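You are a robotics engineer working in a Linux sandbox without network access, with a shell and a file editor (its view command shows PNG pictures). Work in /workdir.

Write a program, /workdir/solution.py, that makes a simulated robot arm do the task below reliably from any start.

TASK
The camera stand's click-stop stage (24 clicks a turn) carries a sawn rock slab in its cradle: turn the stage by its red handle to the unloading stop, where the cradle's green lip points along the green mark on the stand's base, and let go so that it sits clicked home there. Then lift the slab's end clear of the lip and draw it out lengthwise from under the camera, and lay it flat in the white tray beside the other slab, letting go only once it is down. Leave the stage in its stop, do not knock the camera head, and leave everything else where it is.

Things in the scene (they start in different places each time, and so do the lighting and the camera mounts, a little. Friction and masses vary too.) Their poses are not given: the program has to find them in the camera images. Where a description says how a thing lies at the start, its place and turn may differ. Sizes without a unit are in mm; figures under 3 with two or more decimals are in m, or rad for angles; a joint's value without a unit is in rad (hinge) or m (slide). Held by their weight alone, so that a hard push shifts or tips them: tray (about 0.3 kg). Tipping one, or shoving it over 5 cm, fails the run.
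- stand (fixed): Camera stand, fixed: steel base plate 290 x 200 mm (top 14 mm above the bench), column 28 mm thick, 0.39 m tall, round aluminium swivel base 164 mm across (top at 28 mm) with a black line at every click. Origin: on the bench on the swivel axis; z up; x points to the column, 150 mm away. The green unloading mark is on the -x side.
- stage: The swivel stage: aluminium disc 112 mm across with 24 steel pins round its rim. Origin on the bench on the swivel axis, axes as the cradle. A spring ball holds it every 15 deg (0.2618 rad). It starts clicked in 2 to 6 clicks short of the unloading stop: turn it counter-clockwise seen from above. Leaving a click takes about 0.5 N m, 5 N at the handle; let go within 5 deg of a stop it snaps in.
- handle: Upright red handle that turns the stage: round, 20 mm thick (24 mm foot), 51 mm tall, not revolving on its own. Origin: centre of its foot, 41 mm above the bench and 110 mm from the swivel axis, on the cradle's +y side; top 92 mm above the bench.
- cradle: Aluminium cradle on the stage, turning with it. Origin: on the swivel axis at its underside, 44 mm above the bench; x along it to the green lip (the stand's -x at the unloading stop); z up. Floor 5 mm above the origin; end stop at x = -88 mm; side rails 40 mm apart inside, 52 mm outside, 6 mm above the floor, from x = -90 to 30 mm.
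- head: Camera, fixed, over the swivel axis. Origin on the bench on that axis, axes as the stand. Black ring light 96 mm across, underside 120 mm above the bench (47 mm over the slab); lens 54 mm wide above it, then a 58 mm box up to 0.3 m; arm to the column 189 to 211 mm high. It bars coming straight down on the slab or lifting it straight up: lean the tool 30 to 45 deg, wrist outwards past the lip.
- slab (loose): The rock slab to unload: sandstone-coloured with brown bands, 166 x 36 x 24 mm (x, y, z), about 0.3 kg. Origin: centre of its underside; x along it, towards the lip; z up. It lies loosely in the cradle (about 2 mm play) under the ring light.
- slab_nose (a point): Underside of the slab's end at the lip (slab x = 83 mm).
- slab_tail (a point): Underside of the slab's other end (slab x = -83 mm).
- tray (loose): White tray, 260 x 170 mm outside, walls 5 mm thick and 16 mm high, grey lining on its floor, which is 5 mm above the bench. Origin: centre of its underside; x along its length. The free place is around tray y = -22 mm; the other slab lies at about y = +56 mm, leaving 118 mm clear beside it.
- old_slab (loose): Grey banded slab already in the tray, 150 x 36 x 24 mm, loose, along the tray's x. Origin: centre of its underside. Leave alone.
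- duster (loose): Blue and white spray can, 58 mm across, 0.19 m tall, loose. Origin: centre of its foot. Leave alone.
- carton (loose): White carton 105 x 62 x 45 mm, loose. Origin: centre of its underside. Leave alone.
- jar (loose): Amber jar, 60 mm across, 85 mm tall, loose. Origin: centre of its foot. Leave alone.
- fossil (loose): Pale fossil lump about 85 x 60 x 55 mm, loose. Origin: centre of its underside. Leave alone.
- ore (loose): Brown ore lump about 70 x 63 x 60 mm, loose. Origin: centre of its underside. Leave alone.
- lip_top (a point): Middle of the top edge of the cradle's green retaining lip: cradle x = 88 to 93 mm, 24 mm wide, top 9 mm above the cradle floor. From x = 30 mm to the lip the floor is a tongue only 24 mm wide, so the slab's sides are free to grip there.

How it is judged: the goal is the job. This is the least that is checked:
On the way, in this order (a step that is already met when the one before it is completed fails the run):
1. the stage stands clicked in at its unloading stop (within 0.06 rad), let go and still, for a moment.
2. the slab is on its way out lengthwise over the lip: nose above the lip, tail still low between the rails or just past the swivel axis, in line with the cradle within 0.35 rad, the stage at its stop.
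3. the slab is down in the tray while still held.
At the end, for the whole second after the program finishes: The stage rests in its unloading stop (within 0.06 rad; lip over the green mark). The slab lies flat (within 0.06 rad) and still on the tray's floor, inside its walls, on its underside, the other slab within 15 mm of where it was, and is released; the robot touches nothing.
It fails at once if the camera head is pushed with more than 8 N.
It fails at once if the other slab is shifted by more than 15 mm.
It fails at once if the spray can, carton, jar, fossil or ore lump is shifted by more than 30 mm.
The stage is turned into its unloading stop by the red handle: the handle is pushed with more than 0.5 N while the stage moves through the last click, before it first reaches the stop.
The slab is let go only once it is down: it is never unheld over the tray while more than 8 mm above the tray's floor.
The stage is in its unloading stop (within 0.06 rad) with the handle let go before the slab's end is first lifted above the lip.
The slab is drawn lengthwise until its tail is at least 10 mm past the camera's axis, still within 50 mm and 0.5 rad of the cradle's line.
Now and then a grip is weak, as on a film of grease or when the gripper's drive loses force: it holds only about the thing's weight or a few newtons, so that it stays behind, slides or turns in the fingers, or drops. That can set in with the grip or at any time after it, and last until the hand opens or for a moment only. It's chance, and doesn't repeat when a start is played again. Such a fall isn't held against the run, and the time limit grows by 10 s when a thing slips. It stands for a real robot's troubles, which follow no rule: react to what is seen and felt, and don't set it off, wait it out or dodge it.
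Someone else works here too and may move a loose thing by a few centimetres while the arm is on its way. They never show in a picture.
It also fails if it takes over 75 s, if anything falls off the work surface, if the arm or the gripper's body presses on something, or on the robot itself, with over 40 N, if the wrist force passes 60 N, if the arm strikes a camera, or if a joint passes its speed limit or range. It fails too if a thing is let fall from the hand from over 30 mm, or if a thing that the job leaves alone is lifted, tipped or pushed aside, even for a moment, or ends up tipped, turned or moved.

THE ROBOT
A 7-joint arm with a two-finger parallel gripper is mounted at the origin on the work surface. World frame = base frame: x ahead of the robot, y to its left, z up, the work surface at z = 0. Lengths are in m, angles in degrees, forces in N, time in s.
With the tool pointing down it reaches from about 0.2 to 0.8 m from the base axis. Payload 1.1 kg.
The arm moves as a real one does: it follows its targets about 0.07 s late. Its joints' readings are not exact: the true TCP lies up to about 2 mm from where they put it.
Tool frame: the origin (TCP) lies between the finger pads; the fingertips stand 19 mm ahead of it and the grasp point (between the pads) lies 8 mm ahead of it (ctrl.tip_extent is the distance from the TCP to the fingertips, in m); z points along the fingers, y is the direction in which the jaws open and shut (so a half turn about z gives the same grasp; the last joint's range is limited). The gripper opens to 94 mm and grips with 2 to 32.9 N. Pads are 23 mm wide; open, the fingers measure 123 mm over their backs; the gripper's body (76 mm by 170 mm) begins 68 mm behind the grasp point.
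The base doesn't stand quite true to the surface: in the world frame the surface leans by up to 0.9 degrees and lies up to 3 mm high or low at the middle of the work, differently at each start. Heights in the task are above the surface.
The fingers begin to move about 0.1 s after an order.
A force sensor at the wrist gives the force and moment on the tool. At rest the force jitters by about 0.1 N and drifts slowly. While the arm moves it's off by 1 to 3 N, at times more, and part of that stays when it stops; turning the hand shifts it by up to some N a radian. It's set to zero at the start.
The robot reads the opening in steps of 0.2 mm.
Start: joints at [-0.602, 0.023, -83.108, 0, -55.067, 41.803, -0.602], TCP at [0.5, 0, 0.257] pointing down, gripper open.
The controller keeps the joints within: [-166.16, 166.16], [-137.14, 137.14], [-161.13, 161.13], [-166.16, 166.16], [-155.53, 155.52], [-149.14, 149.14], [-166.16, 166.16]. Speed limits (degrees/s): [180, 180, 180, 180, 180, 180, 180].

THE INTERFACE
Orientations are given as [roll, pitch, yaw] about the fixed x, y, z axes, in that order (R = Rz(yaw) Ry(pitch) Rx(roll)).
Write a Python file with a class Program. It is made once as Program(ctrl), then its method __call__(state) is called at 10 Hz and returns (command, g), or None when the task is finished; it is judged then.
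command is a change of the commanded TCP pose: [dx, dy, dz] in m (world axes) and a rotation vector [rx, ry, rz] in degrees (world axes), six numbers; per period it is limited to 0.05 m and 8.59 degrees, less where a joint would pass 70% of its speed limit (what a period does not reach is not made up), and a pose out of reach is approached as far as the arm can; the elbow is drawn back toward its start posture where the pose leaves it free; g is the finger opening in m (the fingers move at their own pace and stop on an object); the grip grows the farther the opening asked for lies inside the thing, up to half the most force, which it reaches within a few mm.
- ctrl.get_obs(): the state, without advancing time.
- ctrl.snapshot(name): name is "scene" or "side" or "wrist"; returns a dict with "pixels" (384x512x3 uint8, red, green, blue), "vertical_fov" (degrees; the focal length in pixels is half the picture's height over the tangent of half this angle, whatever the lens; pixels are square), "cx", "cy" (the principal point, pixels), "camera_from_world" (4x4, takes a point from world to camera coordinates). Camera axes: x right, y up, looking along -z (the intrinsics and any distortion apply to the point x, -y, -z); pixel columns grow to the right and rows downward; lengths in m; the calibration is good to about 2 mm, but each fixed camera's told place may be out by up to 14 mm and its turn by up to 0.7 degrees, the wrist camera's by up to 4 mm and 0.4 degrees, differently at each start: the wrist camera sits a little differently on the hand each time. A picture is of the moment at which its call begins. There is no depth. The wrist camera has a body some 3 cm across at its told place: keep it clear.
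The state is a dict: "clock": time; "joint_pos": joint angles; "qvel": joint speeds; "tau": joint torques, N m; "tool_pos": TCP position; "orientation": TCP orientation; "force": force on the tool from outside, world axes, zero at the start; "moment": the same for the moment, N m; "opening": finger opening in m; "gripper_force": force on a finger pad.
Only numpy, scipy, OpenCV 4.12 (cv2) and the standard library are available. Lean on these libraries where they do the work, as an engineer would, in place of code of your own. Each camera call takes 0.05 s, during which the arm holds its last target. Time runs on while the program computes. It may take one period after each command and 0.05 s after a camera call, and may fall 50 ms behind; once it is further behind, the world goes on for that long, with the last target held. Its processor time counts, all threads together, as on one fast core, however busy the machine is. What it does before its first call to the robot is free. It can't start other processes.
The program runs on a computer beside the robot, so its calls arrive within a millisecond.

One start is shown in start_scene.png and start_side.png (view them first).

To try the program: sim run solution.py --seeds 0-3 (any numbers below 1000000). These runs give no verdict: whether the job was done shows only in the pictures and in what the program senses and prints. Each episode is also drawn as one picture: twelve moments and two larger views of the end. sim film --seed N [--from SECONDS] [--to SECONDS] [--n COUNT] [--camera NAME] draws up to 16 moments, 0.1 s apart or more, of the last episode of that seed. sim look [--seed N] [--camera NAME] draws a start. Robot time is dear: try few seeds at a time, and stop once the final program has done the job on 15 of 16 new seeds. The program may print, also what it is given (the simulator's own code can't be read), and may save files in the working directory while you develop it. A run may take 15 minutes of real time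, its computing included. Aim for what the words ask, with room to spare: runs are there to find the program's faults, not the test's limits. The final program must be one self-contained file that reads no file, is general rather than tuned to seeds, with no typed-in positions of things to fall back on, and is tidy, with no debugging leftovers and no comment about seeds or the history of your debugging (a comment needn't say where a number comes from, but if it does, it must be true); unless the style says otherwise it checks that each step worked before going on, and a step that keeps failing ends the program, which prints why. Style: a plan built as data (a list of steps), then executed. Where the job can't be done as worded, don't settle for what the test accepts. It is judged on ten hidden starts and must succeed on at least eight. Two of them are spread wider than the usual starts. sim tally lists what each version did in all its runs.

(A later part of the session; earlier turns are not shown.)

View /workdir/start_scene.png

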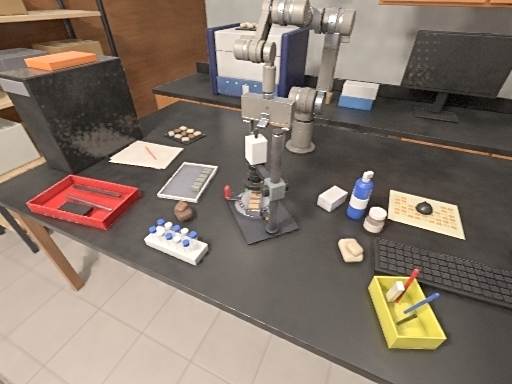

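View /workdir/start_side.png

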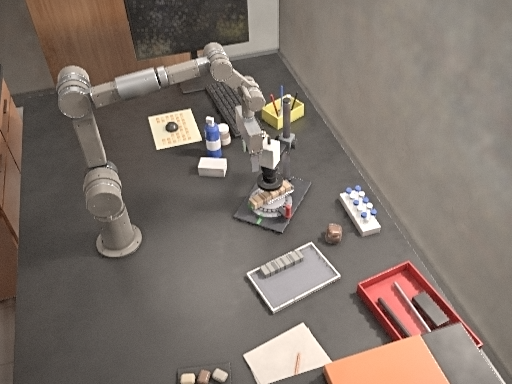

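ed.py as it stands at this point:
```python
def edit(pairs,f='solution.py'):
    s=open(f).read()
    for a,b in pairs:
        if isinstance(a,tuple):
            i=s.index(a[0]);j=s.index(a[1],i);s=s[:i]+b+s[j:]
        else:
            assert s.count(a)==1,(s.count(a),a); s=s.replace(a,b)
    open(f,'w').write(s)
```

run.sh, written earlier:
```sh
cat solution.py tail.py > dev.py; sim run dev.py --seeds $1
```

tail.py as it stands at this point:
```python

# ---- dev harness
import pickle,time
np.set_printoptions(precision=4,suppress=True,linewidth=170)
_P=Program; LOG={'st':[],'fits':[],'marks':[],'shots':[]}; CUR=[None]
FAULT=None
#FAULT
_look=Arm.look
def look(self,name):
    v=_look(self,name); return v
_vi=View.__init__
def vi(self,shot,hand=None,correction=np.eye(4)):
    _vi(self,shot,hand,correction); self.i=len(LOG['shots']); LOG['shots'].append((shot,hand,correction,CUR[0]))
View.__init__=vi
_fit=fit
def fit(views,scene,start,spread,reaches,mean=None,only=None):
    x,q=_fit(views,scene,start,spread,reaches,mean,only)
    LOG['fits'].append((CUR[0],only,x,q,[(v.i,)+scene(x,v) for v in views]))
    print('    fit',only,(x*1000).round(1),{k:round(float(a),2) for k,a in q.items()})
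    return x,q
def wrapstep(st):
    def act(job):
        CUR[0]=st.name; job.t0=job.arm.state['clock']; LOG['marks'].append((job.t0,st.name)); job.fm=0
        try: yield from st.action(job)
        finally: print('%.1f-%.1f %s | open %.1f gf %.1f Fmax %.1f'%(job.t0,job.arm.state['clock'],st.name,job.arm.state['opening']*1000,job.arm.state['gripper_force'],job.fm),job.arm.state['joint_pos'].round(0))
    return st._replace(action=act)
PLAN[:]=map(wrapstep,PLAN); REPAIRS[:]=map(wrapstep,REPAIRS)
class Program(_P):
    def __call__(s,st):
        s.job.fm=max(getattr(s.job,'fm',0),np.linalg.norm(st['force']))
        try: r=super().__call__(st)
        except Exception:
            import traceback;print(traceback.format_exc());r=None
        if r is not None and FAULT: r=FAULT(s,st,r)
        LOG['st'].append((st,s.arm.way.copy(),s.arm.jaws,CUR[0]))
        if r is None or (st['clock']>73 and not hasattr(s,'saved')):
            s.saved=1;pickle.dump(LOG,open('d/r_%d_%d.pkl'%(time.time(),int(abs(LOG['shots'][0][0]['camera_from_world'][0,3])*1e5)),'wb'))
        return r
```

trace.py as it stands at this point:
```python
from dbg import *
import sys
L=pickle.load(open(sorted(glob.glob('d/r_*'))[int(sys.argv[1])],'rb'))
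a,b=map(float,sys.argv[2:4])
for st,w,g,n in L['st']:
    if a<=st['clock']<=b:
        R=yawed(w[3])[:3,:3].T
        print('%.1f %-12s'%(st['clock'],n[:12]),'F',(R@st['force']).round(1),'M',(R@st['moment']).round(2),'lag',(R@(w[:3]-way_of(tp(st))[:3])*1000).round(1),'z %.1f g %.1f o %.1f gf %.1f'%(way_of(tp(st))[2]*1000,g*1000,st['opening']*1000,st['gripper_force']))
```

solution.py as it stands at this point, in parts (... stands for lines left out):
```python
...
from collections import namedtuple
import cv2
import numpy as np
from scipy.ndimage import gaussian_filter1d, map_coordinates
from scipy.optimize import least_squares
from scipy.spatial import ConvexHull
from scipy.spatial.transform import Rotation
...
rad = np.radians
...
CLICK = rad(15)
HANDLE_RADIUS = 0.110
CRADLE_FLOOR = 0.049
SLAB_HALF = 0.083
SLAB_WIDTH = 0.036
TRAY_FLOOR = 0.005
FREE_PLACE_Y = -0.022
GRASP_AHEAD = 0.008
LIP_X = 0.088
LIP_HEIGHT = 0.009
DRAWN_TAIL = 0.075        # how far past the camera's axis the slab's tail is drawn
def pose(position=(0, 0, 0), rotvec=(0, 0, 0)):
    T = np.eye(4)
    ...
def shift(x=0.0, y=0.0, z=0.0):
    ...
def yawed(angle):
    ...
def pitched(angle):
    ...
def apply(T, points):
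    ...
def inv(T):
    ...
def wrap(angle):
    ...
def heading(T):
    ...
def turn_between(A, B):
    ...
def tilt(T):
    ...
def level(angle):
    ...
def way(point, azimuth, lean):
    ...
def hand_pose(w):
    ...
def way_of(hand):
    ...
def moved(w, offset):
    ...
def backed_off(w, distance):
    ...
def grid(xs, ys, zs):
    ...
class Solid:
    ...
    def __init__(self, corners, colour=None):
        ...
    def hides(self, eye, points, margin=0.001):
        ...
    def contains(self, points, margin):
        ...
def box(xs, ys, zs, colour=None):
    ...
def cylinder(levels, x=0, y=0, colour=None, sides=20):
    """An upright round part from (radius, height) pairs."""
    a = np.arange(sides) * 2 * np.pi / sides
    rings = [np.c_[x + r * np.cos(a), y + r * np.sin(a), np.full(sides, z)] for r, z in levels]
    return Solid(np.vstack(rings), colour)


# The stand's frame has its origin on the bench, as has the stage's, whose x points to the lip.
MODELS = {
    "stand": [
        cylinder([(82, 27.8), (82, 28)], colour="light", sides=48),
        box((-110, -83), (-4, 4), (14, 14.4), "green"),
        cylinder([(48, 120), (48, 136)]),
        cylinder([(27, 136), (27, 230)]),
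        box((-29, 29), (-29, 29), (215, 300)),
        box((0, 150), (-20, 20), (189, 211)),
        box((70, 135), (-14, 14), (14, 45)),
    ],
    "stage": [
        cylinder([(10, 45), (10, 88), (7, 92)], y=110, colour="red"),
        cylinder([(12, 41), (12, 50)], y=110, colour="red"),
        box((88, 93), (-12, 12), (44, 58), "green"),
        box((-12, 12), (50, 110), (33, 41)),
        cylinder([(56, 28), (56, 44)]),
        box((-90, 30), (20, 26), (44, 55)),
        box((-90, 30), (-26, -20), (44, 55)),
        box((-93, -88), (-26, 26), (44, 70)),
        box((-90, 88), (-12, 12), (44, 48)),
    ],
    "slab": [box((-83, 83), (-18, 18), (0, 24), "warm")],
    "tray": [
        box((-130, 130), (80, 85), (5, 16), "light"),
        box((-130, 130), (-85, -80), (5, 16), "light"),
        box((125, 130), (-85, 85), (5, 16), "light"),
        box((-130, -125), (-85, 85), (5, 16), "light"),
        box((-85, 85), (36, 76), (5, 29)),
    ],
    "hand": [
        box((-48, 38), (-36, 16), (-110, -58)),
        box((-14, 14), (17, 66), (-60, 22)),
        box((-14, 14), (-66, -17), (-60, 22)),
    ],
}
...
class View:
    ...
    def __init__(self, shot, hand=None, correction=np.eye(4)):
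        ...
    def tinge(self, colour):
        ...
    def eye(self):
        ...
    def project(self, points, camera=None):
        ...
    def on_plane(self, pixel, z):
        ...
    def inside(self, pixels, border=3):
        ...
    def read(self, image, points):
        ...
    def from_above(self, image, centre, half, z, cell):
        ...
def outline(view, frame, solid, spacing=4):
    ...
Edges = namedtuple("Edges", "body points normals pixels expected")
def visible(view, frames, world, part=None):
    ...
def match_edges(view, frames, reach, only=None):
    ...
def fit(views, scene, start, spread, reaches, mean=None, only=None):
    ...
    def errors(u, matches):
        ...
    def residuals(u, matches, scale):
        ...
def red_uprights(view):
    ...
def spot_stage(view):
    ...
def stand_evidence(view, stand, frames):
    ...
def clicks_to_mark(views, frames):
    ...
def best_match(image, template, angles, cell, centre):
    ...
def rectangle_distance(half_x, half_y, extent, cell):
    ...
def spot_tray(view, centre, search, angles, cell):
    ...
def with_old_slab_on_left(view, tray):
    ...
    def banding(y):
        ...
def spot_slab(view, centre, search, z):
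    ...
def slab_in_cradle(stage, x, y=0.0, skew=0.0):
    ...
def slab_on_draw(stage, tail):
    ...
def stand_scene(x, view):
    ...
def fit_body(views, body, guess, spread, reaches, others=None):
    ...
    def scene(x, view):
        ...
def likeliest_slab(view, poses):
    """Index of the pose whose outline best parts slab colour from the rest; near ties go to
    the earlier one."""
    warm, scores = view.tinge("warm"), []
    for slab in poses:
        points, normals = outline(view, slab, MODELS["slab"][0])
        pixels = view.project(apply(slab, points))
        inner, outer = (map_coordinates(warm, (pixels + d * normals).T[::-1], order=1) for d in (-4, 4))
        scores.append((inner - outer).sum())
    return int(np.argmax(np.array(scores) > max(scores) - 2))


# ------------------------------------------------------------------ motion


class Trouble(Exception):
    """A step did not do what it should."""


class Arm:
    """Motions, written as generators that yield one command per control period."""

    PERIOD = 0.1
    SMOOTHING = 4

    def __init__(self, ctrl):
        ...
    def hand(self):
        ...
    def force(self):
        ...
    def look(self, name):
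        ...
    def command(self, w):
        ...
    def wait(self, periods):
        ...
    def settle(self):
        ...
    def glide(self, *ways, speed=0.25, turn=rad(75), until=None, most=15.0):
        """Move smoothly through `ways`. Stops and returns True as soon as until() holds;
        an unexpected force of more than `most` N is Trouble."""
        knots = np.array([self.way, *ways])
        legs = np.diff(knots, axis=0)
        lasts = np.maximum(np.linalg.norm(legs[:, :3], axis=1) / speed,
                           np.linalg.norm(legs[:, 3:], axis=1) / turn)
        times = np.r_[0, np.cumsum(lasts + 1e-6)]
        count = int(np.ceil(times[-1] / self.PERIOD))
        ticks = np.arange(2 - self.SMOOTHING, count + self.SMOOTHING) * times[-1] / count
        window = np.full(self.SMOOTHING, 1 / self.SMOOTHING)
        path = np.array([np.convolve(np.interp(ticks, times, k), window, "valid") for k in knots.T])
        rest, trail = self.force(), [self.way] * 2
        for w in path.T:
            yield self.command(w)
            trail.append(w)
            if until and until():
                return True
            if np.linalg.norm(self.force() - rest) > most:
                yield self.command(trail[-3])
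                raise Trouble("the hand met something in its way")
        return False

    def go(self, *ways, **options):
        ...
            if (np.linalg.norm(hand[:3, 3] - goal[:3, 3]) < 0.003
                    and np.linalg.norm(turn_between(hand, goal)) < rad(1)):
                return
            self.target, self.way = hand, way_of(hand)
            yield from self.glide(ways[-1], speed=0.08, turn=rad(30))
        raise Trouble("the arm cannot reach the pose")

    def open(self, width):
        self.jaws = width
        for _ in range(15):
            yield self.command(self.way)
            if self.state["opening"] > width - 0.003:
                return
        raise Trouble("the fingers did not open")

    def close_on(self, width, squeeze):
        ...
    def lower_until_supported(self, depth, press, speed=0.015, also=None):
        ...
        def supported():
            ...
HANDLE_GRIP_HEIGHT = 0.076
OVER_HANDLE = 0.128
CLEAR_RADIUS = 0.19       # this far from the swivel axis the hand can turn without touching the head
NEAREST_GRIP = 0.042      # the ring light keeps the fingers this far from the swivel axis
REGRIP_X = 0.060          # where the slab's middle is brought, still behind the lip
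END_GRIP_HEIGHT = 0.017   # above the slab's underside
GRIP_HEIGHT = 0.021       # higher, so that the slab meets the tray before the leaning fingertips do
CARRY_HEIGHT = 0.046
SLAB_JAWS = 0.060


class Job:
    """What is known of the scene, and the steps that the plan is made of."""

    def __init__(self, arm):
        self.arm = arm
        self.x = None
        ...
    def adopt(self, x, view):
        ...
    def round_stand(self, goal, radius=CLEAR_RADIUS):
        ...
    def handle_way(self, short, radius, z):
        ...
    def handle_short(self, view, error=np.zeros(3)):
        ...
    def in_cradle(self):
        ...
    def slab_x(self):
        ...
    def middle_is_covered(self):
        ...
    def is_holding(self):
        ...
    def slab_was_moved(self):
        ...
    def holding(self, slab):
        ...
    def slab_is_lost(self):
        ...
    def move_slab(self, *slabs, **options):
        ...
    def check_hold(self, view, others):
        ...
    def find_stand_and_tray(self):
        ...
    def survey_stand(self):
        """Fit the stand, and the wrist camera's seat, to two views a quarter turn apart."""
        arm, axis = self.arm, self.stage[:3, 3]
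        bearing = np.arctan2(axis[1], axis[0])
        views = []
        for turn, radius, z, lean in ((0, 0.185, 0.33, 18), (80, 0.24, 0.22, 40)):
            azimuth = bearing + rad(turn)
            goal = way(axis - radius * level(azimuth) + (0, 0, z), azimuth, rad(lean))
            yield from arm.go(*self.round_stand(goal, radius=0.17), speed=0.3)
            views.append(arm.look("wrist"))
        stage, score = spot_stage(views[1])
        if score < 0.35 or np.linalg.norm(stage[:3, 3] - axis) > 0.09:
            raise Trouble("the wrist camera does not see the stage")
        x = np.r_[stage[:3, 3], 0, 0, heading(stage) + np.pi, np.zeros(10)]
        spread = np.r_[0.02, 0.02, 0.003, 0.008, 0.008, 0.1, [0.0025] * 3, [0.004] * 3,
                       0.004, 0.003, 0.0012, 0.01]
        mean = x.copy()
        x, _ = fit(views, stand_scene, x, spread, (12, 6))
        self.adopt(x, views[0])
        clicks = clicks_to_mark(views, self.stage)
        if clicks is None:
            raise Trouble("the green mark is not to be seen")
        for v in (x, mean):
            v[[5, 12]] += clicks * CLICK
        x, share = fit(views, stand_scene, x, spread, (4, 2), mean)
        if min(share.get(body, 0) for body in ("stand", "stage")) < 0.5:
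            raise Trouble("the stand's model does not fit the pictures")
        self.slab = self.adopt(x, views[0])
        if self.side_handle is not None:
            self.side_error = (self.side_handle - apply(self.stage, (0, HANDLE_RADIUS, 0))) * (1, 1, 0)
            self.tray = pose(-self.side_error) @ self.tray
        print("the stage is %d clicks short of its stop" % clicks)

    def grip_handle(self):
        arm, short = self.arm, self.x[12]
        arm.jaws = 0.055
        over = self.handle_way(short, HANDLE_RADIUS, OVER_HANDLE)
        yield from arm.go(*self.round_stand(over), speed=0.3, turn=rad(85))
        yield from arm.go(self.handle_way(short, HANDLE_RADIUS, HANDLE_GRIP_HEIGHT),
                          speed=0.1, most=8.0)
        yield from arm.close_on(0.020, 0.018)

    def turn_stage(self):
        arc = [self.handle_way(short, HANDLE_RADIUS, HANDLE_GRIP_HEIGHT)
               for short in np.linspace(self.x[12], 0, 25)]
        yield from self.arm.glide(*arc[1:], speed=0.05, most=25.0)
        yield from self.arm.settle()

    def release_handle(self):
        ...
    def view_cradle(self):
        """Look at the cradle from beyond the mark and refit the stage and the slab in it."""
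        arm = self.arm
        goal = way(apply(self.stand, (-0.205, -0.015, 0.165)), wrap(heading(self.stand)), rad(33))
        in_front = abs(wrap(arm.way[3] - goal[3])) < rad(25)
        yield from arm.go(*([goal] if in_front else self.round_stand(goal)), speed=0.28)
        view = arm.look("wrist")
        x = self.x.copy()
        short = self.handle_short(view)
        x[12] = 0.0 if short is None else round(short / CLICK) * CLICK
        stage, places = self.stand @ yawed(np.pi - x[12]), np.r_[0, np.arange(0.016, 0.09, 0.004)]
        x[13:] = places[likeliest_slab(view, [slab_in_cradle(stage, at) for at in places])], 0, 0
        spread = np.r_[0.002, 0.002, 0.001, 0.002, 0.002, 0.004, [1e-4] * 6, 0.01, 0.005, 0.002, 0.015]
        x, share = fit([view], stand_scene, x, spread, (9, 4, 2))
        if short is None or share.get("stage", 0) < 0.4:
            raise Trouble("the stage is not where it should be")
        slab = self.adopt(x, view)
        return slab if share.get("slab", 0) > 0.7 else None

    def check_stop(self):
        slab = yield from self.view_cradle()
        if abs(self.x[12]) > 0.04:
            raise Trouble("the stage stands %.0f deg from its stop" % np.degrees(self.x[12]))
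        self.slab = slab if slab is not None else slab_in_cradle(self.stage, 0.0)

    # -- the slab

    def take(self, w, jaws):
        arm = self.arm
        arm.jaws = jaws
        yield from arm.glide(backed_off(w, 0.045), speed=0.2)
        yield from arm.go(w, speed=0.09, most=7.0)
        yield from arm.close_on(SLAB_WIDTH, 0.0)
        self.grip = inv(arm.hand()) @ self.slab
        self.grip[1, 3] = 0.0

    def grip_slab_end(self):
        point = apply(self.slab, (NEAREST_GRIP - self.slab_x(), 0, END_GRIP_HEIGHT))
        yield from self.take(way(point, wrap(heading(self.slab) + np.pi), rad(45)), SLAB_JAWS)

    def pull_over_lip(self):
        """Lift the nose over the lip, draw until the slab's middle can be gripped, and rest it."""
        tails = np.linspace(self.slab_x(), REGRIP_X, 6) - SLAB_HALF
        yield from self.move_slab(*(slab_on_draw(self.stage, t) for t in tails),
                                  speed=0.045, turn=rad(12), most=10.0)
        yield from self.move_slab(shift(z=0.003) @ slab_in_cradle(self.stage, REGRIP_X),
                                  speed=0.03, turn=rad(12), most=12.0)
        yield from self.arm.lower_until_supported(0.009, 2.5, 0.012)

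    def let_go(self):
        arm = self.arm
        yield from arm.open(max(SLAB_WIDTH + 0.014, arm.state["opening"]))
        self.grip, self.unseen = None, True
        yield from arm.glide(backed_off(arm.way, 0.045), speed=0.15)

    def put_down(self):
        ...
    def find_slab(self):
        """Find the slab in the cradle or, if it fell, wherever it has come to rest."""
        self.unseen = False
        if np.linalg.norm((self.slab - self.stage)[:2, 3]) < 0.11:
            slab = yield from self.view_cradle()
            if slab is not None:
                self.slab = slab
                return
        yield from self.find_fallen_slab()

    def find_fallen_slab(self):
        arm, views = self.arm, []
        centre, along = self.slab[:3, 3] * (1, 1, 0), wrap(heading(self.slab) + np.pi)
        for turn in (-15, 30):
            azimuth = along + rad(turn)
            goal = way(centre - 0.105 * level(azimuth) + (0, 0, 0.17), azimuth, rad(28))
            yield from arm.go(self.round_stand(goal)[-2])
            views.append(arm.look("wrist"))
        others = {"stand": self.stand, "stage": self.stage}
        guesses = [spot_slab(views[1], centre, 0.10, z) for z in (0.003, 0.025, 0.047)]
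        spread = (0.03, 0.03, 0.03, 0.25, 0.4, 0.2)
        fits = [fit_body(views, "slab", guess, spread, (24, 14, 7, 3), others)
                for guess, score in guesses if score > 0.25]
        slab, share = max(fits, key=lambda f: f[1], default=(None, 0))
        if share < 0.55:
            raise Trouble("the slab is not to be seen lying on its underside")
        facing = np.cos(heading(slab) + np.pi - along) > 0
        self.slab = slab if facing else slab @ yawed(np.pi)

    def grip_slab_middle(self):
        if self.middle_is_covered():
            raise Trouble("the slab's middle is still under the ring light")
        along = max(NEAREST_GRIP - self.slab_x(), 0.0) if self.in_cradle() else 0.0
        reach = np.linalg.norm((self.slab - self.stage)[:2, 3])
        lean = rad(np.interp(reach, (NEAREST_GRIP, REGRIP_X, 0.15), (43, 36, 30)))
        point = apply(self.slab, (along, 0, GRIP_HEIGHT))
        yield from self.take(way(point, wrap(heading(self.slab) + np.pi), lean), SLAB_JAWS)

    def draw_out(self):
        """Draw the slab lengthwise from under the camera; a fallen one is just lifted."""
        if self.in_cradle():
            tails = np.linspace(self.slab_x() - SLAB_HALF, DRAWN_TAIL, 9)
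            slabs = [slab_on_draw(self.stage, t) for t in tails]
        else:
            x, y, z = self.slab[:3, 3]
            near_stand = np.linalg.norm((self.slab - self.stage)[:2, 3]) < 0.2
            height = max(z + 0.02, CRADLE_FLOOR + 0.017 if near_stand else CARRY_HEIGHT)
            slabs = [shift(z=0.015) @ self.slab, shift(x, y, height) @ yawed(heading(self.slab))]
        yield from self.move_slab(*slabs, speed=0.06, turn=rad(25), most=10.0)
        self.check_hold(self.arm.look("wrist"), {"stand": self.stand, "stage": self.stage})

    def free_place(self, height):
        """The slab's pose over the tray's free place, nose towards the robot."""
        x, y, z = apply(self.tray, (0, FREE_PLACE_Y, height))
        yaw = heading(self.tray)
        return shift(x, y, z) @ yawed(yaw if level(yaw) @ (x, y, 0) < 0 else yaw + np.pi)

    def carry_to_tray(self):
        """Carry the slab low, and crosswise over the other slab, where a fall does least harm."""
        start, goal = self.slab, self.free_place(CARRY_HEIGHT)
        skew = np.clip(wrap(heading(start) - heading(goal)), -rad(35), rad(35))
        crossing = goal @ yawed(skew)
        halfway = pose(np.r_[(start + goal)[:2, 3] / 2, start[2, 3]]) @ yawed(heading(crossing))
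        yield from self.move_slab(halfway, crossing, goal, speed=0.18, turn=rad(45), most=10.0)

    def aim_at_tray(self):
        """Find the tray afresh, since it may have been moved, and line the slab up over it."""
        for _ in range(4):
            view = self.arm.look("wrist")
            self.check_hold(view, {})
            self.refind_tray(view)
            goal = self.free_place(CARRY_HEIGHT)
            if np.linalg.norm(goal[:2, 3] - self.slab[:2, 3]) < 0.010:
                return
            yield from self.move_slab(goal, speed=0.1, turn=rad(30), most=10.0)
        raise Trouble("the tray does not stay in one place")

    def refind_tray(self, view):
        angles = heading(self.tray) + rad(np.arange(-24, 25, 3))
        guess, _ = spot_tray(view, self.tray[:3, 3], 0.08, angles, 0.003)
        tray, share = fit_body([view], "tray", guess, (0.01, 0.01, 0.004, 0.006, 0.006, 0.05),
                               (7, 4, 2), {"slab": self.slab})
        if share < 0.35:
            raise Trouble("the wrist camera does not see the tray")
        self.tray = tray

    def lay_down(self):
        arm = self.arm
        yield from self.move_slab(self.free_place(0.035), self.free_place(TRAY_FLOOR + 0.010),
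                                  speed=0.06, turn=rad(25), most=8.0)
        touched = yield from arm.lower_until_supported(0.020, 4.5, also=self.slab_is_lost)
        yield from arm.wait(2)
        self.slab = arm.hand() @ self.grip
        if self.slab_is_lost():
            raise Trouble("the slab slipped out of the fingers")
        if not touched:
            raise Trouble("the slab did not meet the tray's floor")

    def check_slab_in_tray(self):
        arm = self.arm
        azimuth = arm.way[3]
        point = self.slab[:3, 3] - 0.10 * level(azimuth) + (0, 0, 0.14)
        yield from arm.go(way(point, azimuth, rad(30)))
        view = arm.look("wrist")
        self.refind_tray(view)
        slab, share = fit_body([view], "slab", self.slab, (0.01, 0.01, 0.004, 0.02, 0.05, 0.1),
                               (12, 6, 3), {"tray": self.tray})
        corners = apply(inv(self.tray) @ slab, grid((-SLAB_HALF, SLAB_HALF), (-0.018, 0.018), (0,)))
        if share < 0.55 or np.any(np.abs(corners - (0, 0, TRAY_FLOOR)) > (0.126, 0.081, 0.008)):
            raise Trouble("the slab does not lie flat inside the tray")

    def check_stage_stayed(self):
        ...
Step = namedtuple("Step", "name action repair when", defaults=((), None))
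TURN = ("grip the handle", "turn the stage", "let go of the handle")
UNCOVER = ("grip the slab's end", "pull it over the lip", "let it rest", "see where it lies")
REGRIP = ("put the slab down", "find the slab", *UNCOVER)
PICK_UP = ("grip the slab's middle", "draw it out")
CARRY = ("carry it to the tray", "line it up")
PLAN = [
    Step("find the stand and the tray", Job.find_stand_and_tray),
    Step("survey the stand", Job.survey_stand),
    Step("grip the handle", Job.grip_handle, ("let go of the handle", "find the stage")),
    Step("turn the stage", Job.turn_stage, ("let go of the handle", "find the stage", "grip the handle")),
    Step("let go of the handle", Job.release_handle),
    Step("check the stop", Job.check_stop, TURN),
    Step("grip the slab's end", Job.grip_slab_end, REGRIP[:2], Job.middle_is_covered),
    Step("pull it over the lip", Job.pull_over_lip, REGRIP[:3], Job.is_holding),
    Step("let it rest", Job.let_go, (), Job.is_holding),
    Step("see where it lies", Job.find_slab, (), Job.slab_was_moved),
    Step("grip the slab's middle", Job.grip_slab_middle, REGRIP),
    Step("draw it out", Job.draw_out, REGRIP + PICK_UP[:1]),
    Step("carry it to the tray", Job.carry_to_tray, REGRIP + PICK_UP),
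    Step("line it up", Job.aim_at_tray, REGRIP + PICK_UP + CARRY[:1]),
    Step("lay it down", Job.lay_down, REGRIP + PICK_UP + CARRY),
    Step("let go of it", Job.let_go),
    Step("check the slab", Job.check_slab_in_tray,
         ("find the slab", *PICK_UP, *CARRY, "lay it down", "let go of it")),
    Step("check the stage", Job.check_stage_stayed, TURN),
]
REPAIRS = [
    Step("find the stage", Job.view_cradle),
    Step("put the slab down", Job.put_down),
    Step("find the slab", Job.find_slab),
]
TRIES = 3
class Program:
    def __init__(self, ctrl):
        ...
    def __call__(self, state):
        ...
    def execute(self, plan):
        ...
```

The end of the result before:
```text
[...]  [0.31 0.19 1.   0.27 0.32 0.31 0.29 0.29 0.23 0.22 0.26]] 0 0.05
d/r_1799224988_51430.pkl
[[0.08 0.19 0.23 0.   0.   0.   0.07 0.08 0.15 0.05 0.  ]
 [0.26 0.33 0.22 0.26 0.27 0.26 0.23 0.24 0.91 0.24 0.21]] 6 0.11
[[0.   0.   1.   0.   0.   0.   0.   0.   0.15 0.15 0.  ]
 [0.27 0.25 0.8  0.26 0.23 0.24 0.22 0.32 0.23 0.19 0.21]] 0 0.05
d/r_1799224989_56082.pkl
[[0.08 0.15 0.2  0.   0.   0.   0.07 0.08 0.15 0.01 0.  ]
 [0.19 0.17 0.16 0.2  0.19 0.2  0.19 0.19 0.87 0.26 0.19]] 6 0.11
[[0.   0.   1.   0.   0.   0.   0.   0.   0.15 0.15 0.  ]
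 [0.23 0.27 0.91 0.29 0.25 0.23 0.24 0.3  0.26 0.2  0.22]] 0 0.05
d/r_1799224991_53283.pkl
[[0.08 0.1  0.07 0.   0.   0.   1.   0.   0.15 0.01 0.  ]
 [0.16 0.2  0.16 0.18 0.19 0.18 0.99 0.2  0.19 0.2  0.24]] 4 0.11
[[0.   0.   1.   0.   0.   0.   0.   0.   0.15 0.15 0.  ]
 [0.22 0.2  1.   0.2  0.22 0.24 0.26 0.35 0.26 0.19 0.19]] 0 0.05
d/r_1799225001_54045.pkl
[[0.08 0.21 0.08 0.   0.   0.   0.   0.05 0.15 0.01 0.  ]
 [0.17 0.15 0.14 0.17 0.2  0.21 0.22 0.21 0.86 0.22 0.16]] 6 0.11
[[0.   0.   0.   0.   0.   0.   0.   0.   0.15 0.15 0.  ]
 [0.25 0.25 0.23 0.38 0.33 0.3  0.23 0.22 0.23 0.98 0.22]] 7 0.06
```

```bash
cd /workdir; python3 - <<'E'
from ed import edit
edit([
('''        box((70, 135), (-14, 14), (14, 45)),
''','''        box((70, 135), (-14, 14), (14, 45)),
        box((-110, 180), (-100, 100), (0, 12.5)),
        cylinder([(80, 12), (80, 26.5)]),
'''),
(('        rest, trail = self.force()','    def open(self'),'''        rest, trail, at, pace = self.force(), [self.way] * 2, -1.0, 1.0
        while at < path.shape[1] - 1:
            fastest = np.abs(self.state["qvel"]).max() + 1
            pace = np.clip(pace * np.sqrt(self.JOINT_SPEED / fastest), 0.4, min(pace + 0.1, 1))
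            at += pace
            trail.append([np.interp(at, np.arange(len(p)), p) for p in path])
            yield self.command(trail[-1])
            if until and until():
                return True
            if np.linalg.norm(self.force() - rest) > most:
                yield self.command(trail[-3])
                raise Trouble("the hand met something in its way")
        return False

    def lag(self):
        """How far the hand is from its target, counting a degree as 3 mm."""
        hand = self.hand()
        return max(np.linalg.norm(hand[:3, 3] - self.target[:3, 3]),
                   0.003 * np.degrees(np.linalg.norm(turn_between(hand, self.target))))

    def catch_up(self, within):
        for i in range(12):
            yield self.command(self.way)
            if i and self.lag() < within and np.abs(self.state["qvel"]).max() < 4:
                return True
        return False

    def go(self, *ways, within=0.002, **options):
        """Glide through free space and arrive, making up whatever the arm fell short by."""
        yield from self.glide(*ways, **options)
        for _ in range(2):
            if (yield from self.catch_up(within)):
                return
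            self.target, self.way = self.hand(), way_of(self.hand())
            yield from self.glide(ways[-1], speed=0.06, turn=rad(25))
        if not (yield from self.catch_up(0.006)):
            raise Trouble("the arm cannot reach the pose")

'''),
("    SMOOTHING = 4\n","    SMOOTHING = 4\n    JOINT_SPEED = 92  # degrees/s; a glide slows down beyond this\n"),
('''        """Move smoothly through `ways`. Stops''','''        """Move smoothly through `ways`, at one speed or one for each leg. Stops'''),
(''' and returns True as soon as until() holds;
        an unexpected force of more than `most` N is Trouble."""''',''' and returns True
        as soon as until() holds; an unexpected force of more than `most` N is Trouble."""'''),
("/ speed,\n","/ np.asarray(speed),\n"),
("radius=0.17), speed=0.3)","radius=0.17), speed=0.3, within=0.005)"),
('''        self.adopt(x, views[0])
        clicks = clicks_to_mark(views, self.stage)
''','''        clicks = clicks_to_mark(views, stand_scene(x, views[0])[1])
'''),
("speed=0.3, turn=rad(85))","speed=0.3, turn=rad(85), within=0.005)"),
('''speed=0.05, most=25.0)
        yield from self.arm.settle()''','''speed=0.05, most=32.0)
        yield from self.arm.catch_up(0.002)'''),
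("self.round_stand(goal)), speed=0.28)","self.round_stand(goal)), speed=0.28, within=0.004)"),
(('        slab = self.adopt(x, view)\n        return slab if','    def pull_over_lip'),'''        slab = self.adopt(x, view)
        return view, slab if share.get("slab", 0) > 0.7 else None

    def check_stop(self):
        view, slab = yield from self.view_cradle()
        clicks = clicks_to_mark([view], stand_scene(self.x, view)[1])
        if clicks is None:
            raise Trouble("the green mark is not to be seen")
        x = self.x.copy()
        x[[5, 12]] += (clicks - round(x[12] / CLICK)) * CLICK
        self.adopt(x, view)
        if abs(x[12]) > 0.04:
            raise Trouble("the stage stands %.0f deg short of its stop" % np.degrees(x[12]))
        if self.in_cradle():
            self.slab = slab if slab is not None else slab_in_cradle(self.stage, self.slab_x())

    # -- the slab

    def take(self, w, jaws):
        arm = self.arm
        arm.jaws = jaws
        yield from arm.go(backed_off(w, 0.09), backed_off(w, 0.03), w, speed=(0.25, 0.18, 0.07), most=8.0)
        yield from arm.close_on(SLAB_WIDTH, 0.0)
        if arm.state["gripper_force"] < 6:
            raise Trouble("the grip is weak")
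        self.grip = inv(arm.hand()) @ self.slab
        self.grip[1, 3] = 0.0

    def grip_slab_end(self):
        point = apply(self.slab, (NEAREST_GRIP - self.slab_x(), 0, END_GRIP_HEIGHT))
        yield from self.take(way(point, wrap(heading(self.slab) + np.pi), rad(45)), SLAB_JAWS)

'''),
('''        yield from arm.open(max(SLAB_WIDTH + 0.014, arm.state["opening"]))
''','''        if not self.slab_is_lost():
            yield from arm.open(max(NARROW_JAWS, arm.state["opening"]))
'''),
("SLAB_JAWS = 0.060\n","SLAB_JAWS = 0.060\nNARROW_JAWS = 0.048\n"),
("CARRY_HEIGHT = 0.046","CARRY_HEIGHT = 0.048"),
("            slab = yield from self.view_cradle()\n","            _, slab = yield from self.view_cradle()\n"),
(('    def find_fallen_slab','    def free_place'),'''    def find_fallen_slab(self):
        arm, views = self.arm, []
        centre, along = self.slab[:3, 3] * (1, 1, 0), heading(self.slab)
        arm.jaws = SLAB_JAWS
        for turn in (70, 25):
            azimuth = np.arctan2(centre[1], centre[0]) + rad(turn)
            goal = way(centre - 0.14 * level(azimuth) + (0, 0, 0.21), azimuth, rad(24))
            yield from arm.go(*self.round_stand(goal)[:-1], speed=0.3, within=0.005)
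            views.append(arm.look("wrist"))
        others = {"stand": self.stand, "stage": self.stage}
        guesses = [spot_slab(views[0], centre, 0.10, z) for z in (0.003, 0.025, 0.047)]
        spread = (0.03, 0.03, 0.03, 0.25, 0.4, 0.2)
        fits = [fit_body(views, "slab", guess, spread, (24, 14, 7, 3), others)
                for guess, score in guesses if score > 0.25]
        slab, share = max(fits, key=lambda f: f[1], default=(None, 0))
        if share < 0.55 or slab[2, 2] < 0.65:
            raise Trouble("the slab is not to be seen lying on its underside")
        self.slab = slab if np.cos(heading(slab) - along) > 0 else slab @ yawed(np.pi)
        if np.linalg.norm((self.slab - self.tray)[:2, 3]) < 0.2:
            self.tray = self.seen_tray(views[1], default=self.tray)

    def finger_room(self, w, jaws):
        """Whether fingertips at `w` would be clear of the tray, the other slab and the stand."""
        sides = np.outer((-1, 1), (jaws / 2, jaws / 2 + 0.007, jaws / 2 + 0.014)).ravel()
        tips = apply(hand_pose(w), grid((-0.011, 0, 0.011), sides, (0.005, 0.019)))
        bodies = {"tray": self.tray, "stand": self.stand, "stage": self.stage}
        return not any(part.contains(apply(inv(frame), tips), 0.002).any()
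                       for body, frame in bodies.items() for part in MODELS[body])

    def grip_slab_middle(self):
        if self.middle_is_covered():
            raise Trouble("the slab's middle is still under the ring light")
        azimuth = wrap(heading(self.slab) + np.pi)
        if self.in_cradle() and tilt(self.slab) > -rad(3):
            point = apply(self.slab, (max(NEAREST_GRIP - self.slab_x(), 0), 0, GRIP_HEIGHT))
            lean = np.interp(self.slab_x(), (NEAREST_GRIP, REGRIP_X), rad([43, 36]))
            yield from self.take(way(point, azimuth, lean), SLAB_JAWS)
            return
        lean = np.clip(rad(32) - tilt(self.slab), rad(10), rad(52))
        ways = [way(apply(self.slab, (along, 0, GRIP_HEIGHT + up)), azimuth, lean)
                for along in (0, 0.01, -0.01, 0.02, -0.02, 0.03, -0.03) for up in (0, 0.004, 0.008)]
        clear = next((w for w in ways if self.finger_room(w, NARROW_JAWS)), None)
        if clear is None:
            raise Trouble("there is no room for the fingers beside the slab")
        yield from self.take(clear, NARROW_JAWS)

    def draw_out(self):
        """Draw the slab lengthwise from under the camera; one that fell elsewhere is just lifted."""
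        tail_x, tail_y, _ = apply(inv(self.stage) @ self.slab, (-SLAB_HALF, 0, 0))
        if self.in_cradle() and tilt(self.slab) > -rad(3):
            slabs = [slab_on_draw(self.stage, t) for t in np.linspace(tail_x, DRAWN_TAIL, 9)]
        else:
            near_stand = np.hypot(tail_x, tail_y) < 0.16
            out = max(DRAWN_TAIL - tail_x, 0) if near_stand else 0
            raised = shift(z=0.008) @ self.slab
            drawn = pose(out * level(heading(self.slab)) + (0, 0, 0.008)) @ raised
            height = max(drawn[2, 3], CRADLE_FLOOR + 0.017 if near_stand else CARRY_HEIGHT)
            slabs = [raised, drawn, shift(*drawn[:2, 3], height) @ yawed(heading(self.slab))]
        yield from self.move_slab(*slabs, speed=0.07, turn=rad(25), most=10.0)
        self.check_hold(self.arm.look("wrist"), {"stand": self.stand, "stage": self.stage})

'''),
(('    def refind_tray','    def lay_down'),'''    def seen_tray(self, view, default=None):
        angles = heading(self.tray) + rad(np.arange(-24, 25, 3))
        guess, _ = spot_tray(view, self.tray[:3, 3], 0.08, angles, 0.003)
        tray, share = fit_body([view], "tray", guess, (0.01, 0.01, 0.004, 0.006, 0.006, 0.05),
                               (7, 4, 2), {"slab": self.slab})
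        if share >= 0.4:
            return tray
        if default is None:
            raise Trouble("the wrist camera does not see the tray")
        return default

'''),
('''            self.refind_tray(view)
            goal''','''            self.tray = self.seen_tray(view)
            goal'''),
('''        self.refind_tray(view)
        slab,''','''        self.tray = self.seen_tray(view, default=self.tray)
        slab,'''),
("yield from arm.go(way(point, azimuth, rad(30)))","yield from arm.go(way(point, azimuth, rad(30)), within=0.005)"),
])
s=open('tail.py').read()
s=s.replace("PLAN[:]=map","""_st=Job.seen_tray
def seen_tray(self,view,default=None):
    T=_st(self,view,default); D=inv(self.tray)@T
    print('    tray at',T[:3,3].round(3),'moved',(D[:3,3]*1000).round(0),round(np.degrees(heading(D)),1)); return T
Job.seen_tray=seen_tray
PLAN[:]=map""").replace("s.saved=1;pickle.dump(LOG,open('d/r_%d_%d.pkl'%(time.time(),int(abs(LOG['shots'][0][0]['camera_from_world'][0,3])*1e5)),'wb'))","s.saved=1;fn='d/r_%d_%d.pkl'%(time.time(),int(abs(LOG['shots'][0][0]['camera_from_world'][0,3])*1e5));print(fn);pickle.dump(LOG,open(fn,'wb'))")
open('tail.py','w').write(s)
for f in('show.py','trace.py'):
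    s=open(f).read().replace("sorted(glob.glob('d/r_*'))[int(sys.argv[1])]","sorted(glob.glob('d/r_*'+sys.argv[1]+'*'))[-1]");open(f,'w').write(s)
E
bash run.sh 3,5,6,7 2>&1 | cut -c1-170
```

```text
seed 3: ran (48.05 s, 0.35 s of it while the program computed)
  peaks (forces smoothed over 0.04 s; joint_speed as a share of its limit): {'wrist_N': 18.01, 'joint_speed': 0.69}
  printed:
    0.0-1.3 find the stand and the tray | open 94.0 gf 0.0 Fmax 2.4 [ -1.  -8. -76.   0. -61.  51.  -1.]
        fit None [ 562.9  -81.2   -1.1    3.8   -5.1 5541.9   -1.6   -0.6   -0.2    1.1    2.3    0.5    0.     1.    -1.1   -8.9] {'stand': 0.76, 'stage': 0.83, 'slab': 
        fit None [ 562.9  -81.3   -0.7    2.    -2.6 7111.8   -1.7   -0.5    0.     0.5    2.2    0.5 1570.9    0.9   -0.7   -6.8] {'stand': 0.91, 'stage': 0.88, 'slab': 
    the stage is 6 clicks short of its stop
    1.3-4.3 survey the stand | open 94.0 gf 0.0 Fmax 3.0 [ -56.   28.  -64.   34.  -51.   59. -119.]
    4.3-12.1 grip the handle | open 18.8 gf 16.5 Fmax 8.3 [-19.   8. -96.  -0. -47.  29. 114.]
    12.1-17.1 turn the stage | open 18.8 gf 16.4 Fmax 17.5 [-15.  31. -69.  -0. -41.  39.  28.]
    17.1-18.1 let go of the handle | open 60.0 gf 0.0 Fmax 6.0 [-14.  29. -65.  -0. -42.  43.  28.]
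        fit None [ 563.3  -80.9   -1.3    2.3   -2.3 7106.7   -1.7   -0.5    0.     0.5    2.2    0.5   33.3    0.1   -2.9  -31.1] {'stand': 0.95, 'stage': 0.36, 'slab': 
    18.1-20.4 check the stop | open 60.0 gf 0.0 Fmax 2.8 [ -54.    2.  -98.   32.  -54.   34. -105.]
    20.4 s, check the stop: the stage is not where it should be
    20.4-26.0 grip the handle | open 18.0 gf 0.0 Fmax 2.4 [-19.   9. -96.   0. -47.  29. 114.]
    26.0-30.4 turn the stage | open 18.0 gf 2.5 Fmax 11.0 [-14.  31. -69.  -0. -40.  40.  28.]
    30.4-31.4 let go of the handle | open 60.0 gf 0.0 Fmax 10.2 [-14.  29. -65.   0. -42.  43.  28.]
        fit None [ 563.3  -80.9   -1.3    1.8   -2.7 7111.6   -1.7   -0.5    0.     0.5    2.2    0.5    0.8   88.    -0.5    0.4] {'stand': 0.8, 'stage': 0.0, 'slab': 0.
    31.4-33.7 check the stop | open 60.0 gf 0.0 Fmax 2.8 [ -54.    2.  -98.   32.  -54.   34. -105.]
    33.7 s, check the stop: the stage is not where it should be
    33.7-39.4 grip the handle | open 18.0 gf 0.0 Fmax 2.6 [-19.   9. -96.   0. -47.  29. 114.]
    39.4-43.4 turn the stage | open 18.0 gf 0.0 Fmax 2.3 [-14.  31. -69.   0. -40.  40.  28.]
    43.4-44.4 let go of the handle | open 60.0 gf 0.0 Fmax 2.2 [-14.  29. -65.   0. -42.  43.  28.]
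        fit None [ 563.4  -80.9   -1.3    1.8   -2.7 7111.8   -1.7   -0.5    0.     0.5    2.2    0.5   -0.4   88.     0.1    0.6] {'stand': 0.84, 'stage': 0.0, 'slab': 0
    44.4-46.6 check the stop | open 60.0 gf 0.0 Fmax 2.9 [ -54.    2.  -98.   32.  -54.   34. -105.]
    46.6 s, check the stop: the stage is not where it should be
    giving up: 'check the stop' failed 3 times
    d/r_1799225202_54045.pkl
seed 5: ran (50.96 s, 0.36 s of it while the program computed)
  peaks (forces smoothed over 0.04 s; joint_speed as a share of its limit): {'wrist_N': 16.77, 'joint_speed': 0.7}
  printed:
    0.0-1.3 find the stand and the tray | open 94.0 gf 0.0 Fmax 2.1 [ -1.  -8. -76.   0. -61.  51.  -1.]
        fit None [ 594.9   91.    -0.7    2.1   -2.4 5436.7    0.1    2.9   -1.1    4.4    0.3   -0.5    0.2   -0.1    0.1   -2.4] {'stand': 0.87, 'stage': 0.78, 'slab': 
        fit None [ 594.9   90.9   -0.4    2.4   -2.1 7007.6   -0.1    3.    -0.9    4.1    0.1   -0.3 1571.2   -2.4    0.5   -0.1] {'stand': 0.99, 'stage': 0.88, 'slab': 
    the stage is 6 clicks short of its stop
    1.3-4.3 survey the stand | open 94.0 gf 0.0 Fmax 3.9 [ -33.   31.  -61.   35.  -50.   60. -117.]
    4.3-12.4 grip the handle | open 18.8 gf 16.5 Fmax 2.9 [  1.   8. -96.  -0. -47.  29. 140.]
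    12.4-17.4 turn the stage | open 18.8 gf 16.3 Fmax 16.9 [ -0.  32. -68.   0. -41.  40.  49.]
    17.4-18.4 let go of the handle | open 60.0 gf 0.0 Fmax 6.8 [  0.  30. -64.  -0. -42.  44.  49.]
        fit None [ 594.4   91.4   -0.3    2.8   -1.7 7004.7   -0.1    3.    -0.9    4.1    0.1   -0.3   18.1   71.8   -1.2   -9.6] {'stand': 0.99, 'stage': 0.2, 'slab': 0
    18.4-20.7 check the stop | open 60.0 gf 0.0 Fmax 2.6 [ -35.  -20. -118.   33.  -54.   22.  -83.]
    20.7 s, check the stop: the stage is not where it should be
    20.7-26.5 grip the handle | open 18.0 gf 0.0 Fmax 2.7 [  2.   8. -96.  -0. -47.  29. 140.]
    26.5-31.5 turn the stage | open 18.0 gf 2.6 Fmax 10.6 [  0.  32. -68.  -0. -40.  40.  48.]
    31.5-32.5 let go of the handle | open 60.0 gf 0.0 Fmax 8.8 [  0.  30. -64.   0. -42.  44.  48.]
        fit None [ 594.6   91.6   -0.3    2.5   -2.  7007.5   -0.1    3.    -0.9    4.1    0.1   -0.3    0.5   84.    -1.     3.4] {'stand': 0.86, 'stage': 0.0, 'slab': 0
    32.5-34.8 check the stop | open 60.0 gf 0.0 Fmax 3.1 [ -35.  -20. -118.   33.  -54.   22.  -84.]
    34.8 s, check the stop: the stage is not where it should be
    34.8-42.3 grip the handle | open 18.0 gf 0.0 Fmax 2.6 [  1.   8. -96.   0. -47.  29. 140.]
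    42.3-46.3 turn the stage | open 18.0 gf 0.0 Fmax 2.0 [  0.  32. -68.   0. -40.  40.  49.]
    46.3-47.3 let go of the handle | open 60.0 gf 0.0 Fmax 1.9 [  0.  30. -64.   0. -42.  44.  49.]
        fit None [ 594.6   91.6   -0.2    2.5   -2.  7007.5   -0.1    3.    -0.9    4.1    0.1   -0.3    0.2   88.    -0.5    1.9] {'stand': 0.85, 'stage': 0.0, 'slab': 0
    47.3-49.6 check the stop | open 60.0 gf 0.0 Fmax 3.3 [ -35.  -20. -118.   33.  -54.   22.  -83.]
    49.6 s, check the stop: the stage is not where it should be
    giving up: 'check the stop' failed 3 times
    d/r_1799225205_51896.pkl
seed 6: stopped at 19.09 s: the force at the wrist passed 60 N (19.09 s, 0.38 s of it while the program computed)
  peaks (forces smoothed over 0.04 s; joint_speed as a share of its limit): {'wrist_N': 63.77, 'joint_speed': 0.69}
  printed:
    0.0-1.3 find the stand and the tray | open 94.0 gf 0.0 Fmax 1.7 [ -1.  -8. -76.   0. -61.  51.  -1.]
        fit None [527.2 117.3   3.5   2.3   5.  191.2  -0.3  -0.3   2.6   0.1   1.6  -0.2  -0.   -1.2  -0.3  -6.6] {'stand': 0.81, 'stage': 0.86, 'slab': 0.72}
        fit None [527.  117.5   3.    1.1   3.8 716.4  -0.3  -0.3   2.3   0.2   1.1  -0.1 523.6  -2.6  -0.5  -2.1] {'stand': 0.99, 'stage': 0.98, 'slab': 0.91}
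    the stage is 2 clicks short of its stop
    1.3-4.5 survey the stand | open 94.0 gf 0.0 Fmax 2.7 [ -33.   26.  -67.   34.  -52.   58. -120.]
    4.5-11.9 grip the handle | open 18.8 gf 16.5 Fmax 6.4 [  0.  14. -90.  -0. -46.  31.  79.]
    11.9-14.6 turn the stage | open 18.8 gf 16.6 Fmax 12.7 [  3.  22. -81.  -0. -43.  35.  52.]
    14.6-15.6 let go of the handle | open 60.0 gf 0.0 Fmax 12.3 [  3.  19. -77.  -0. -46.  38.  52.]
        fit None [526.4 118.3   2.7   0.8   4.3 716.8  -0.3  -0.3   2.3   0.2   1.1  -0.1  -2.6  -2.    0.3   3.2] {'stand': 0.98, 'stage': 0.99, 'slab': 0.93}
    15.6-17.9 check the stop | open 60.0 gf 0.0 Fmax 3.3 [ -39.  -35. -127.   33.  -61.   22.  -83.]
    17.9-19.1 grip the slab's middle | open 47.9 gf 24.1 Fmax 68.3 [  10.  -26. -123.    1.  -50.    2.   -2.]
seed 7: stopped at 19.09 s: the force at the wrist passed 60 N (19.09 s, 0.42 s of it while the program computed)
  peaks (forces smoothed over 0.04 s; joint_speed as a share of its limit): {'wrist_N': 66.42, 'joint_speed': 0.69}
  printed:
    0.0-1.3 find the stand and the tray | open 94.0 gf 0.0 Fmax 1.4 [ -1.  -8. -75.   0. -61.  51.  -1.]
        fit None [574.4 205.7   2.2   5.9  -3.5 183.6  -1.5  -0.1   1.9   1.1   1.1   1.    0.1   0.2  -0.    6.3] {'stand': 0.79, 'stage': 0.91, 'slab': 0.92}
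        fit None [574.3 205.6   2.4   3.7  -1.4 708.7  -1.5  -0.1   2.    0.8   1.3   0.8 523.7   0.3   0.    4.4] {'stand': 0.98, 'stage': 0.97, 'slab': 0.98}
    the stage is 2 clicks short of its stop
    1.3-4.5 survey the stand | open 94.0 gf 0.0 Fmax 3.2 [ -23.   30.  -61.   35.  -50.   59. -117.]
    4.5-12.0 grip the handle | open 18.8 gf 16.4 Fmax 2.3 [  9.  22. -80.  -0. -43.  35.  88.]
    12.0-14.7 turn the stage | open 18.8 gf 16.3 Fmax 16.9 [ 10.  30. -70.   0. -41.  39.  60.]
    14.7-15.7 let go of the handle | open 60.0 gf 0.0 Fmax 9.6 [ 10.  28. -66.  -0. -43.  43.  60.]
        fit None [573.7 206.6   2.2   4.   -1.2 703.9  -1.5  -0.1   2.    0.8   1.3   0.8  29.3   0.5  -0.6  -9.2] {'stand': 0.97, 'stage': 0.56, 'slab': 0.91}
    15.7-17.9 check the stop | open 60.0 gf 0.0 Fmax 3.1 [ -18.  -33. -126.   29.  -55.   16.  -64.]
    17.9-19.0 grip the slab's middle | open 47.9 gf 0.0 Fmax 2.8 [  21.  -16. -117.   -6.  -43.    5.   11.]
seed 3 drawn, picture: /workdir/pics/film_28_3.png
seed 5 drawn, picture: /workdir/pics/film_28_5.png
seed 6 drawn, picture: /workdir/pics/film_28_6.png
seed 7 drawn, picture: /workdir/pics/film_28_7.png
4 run
```

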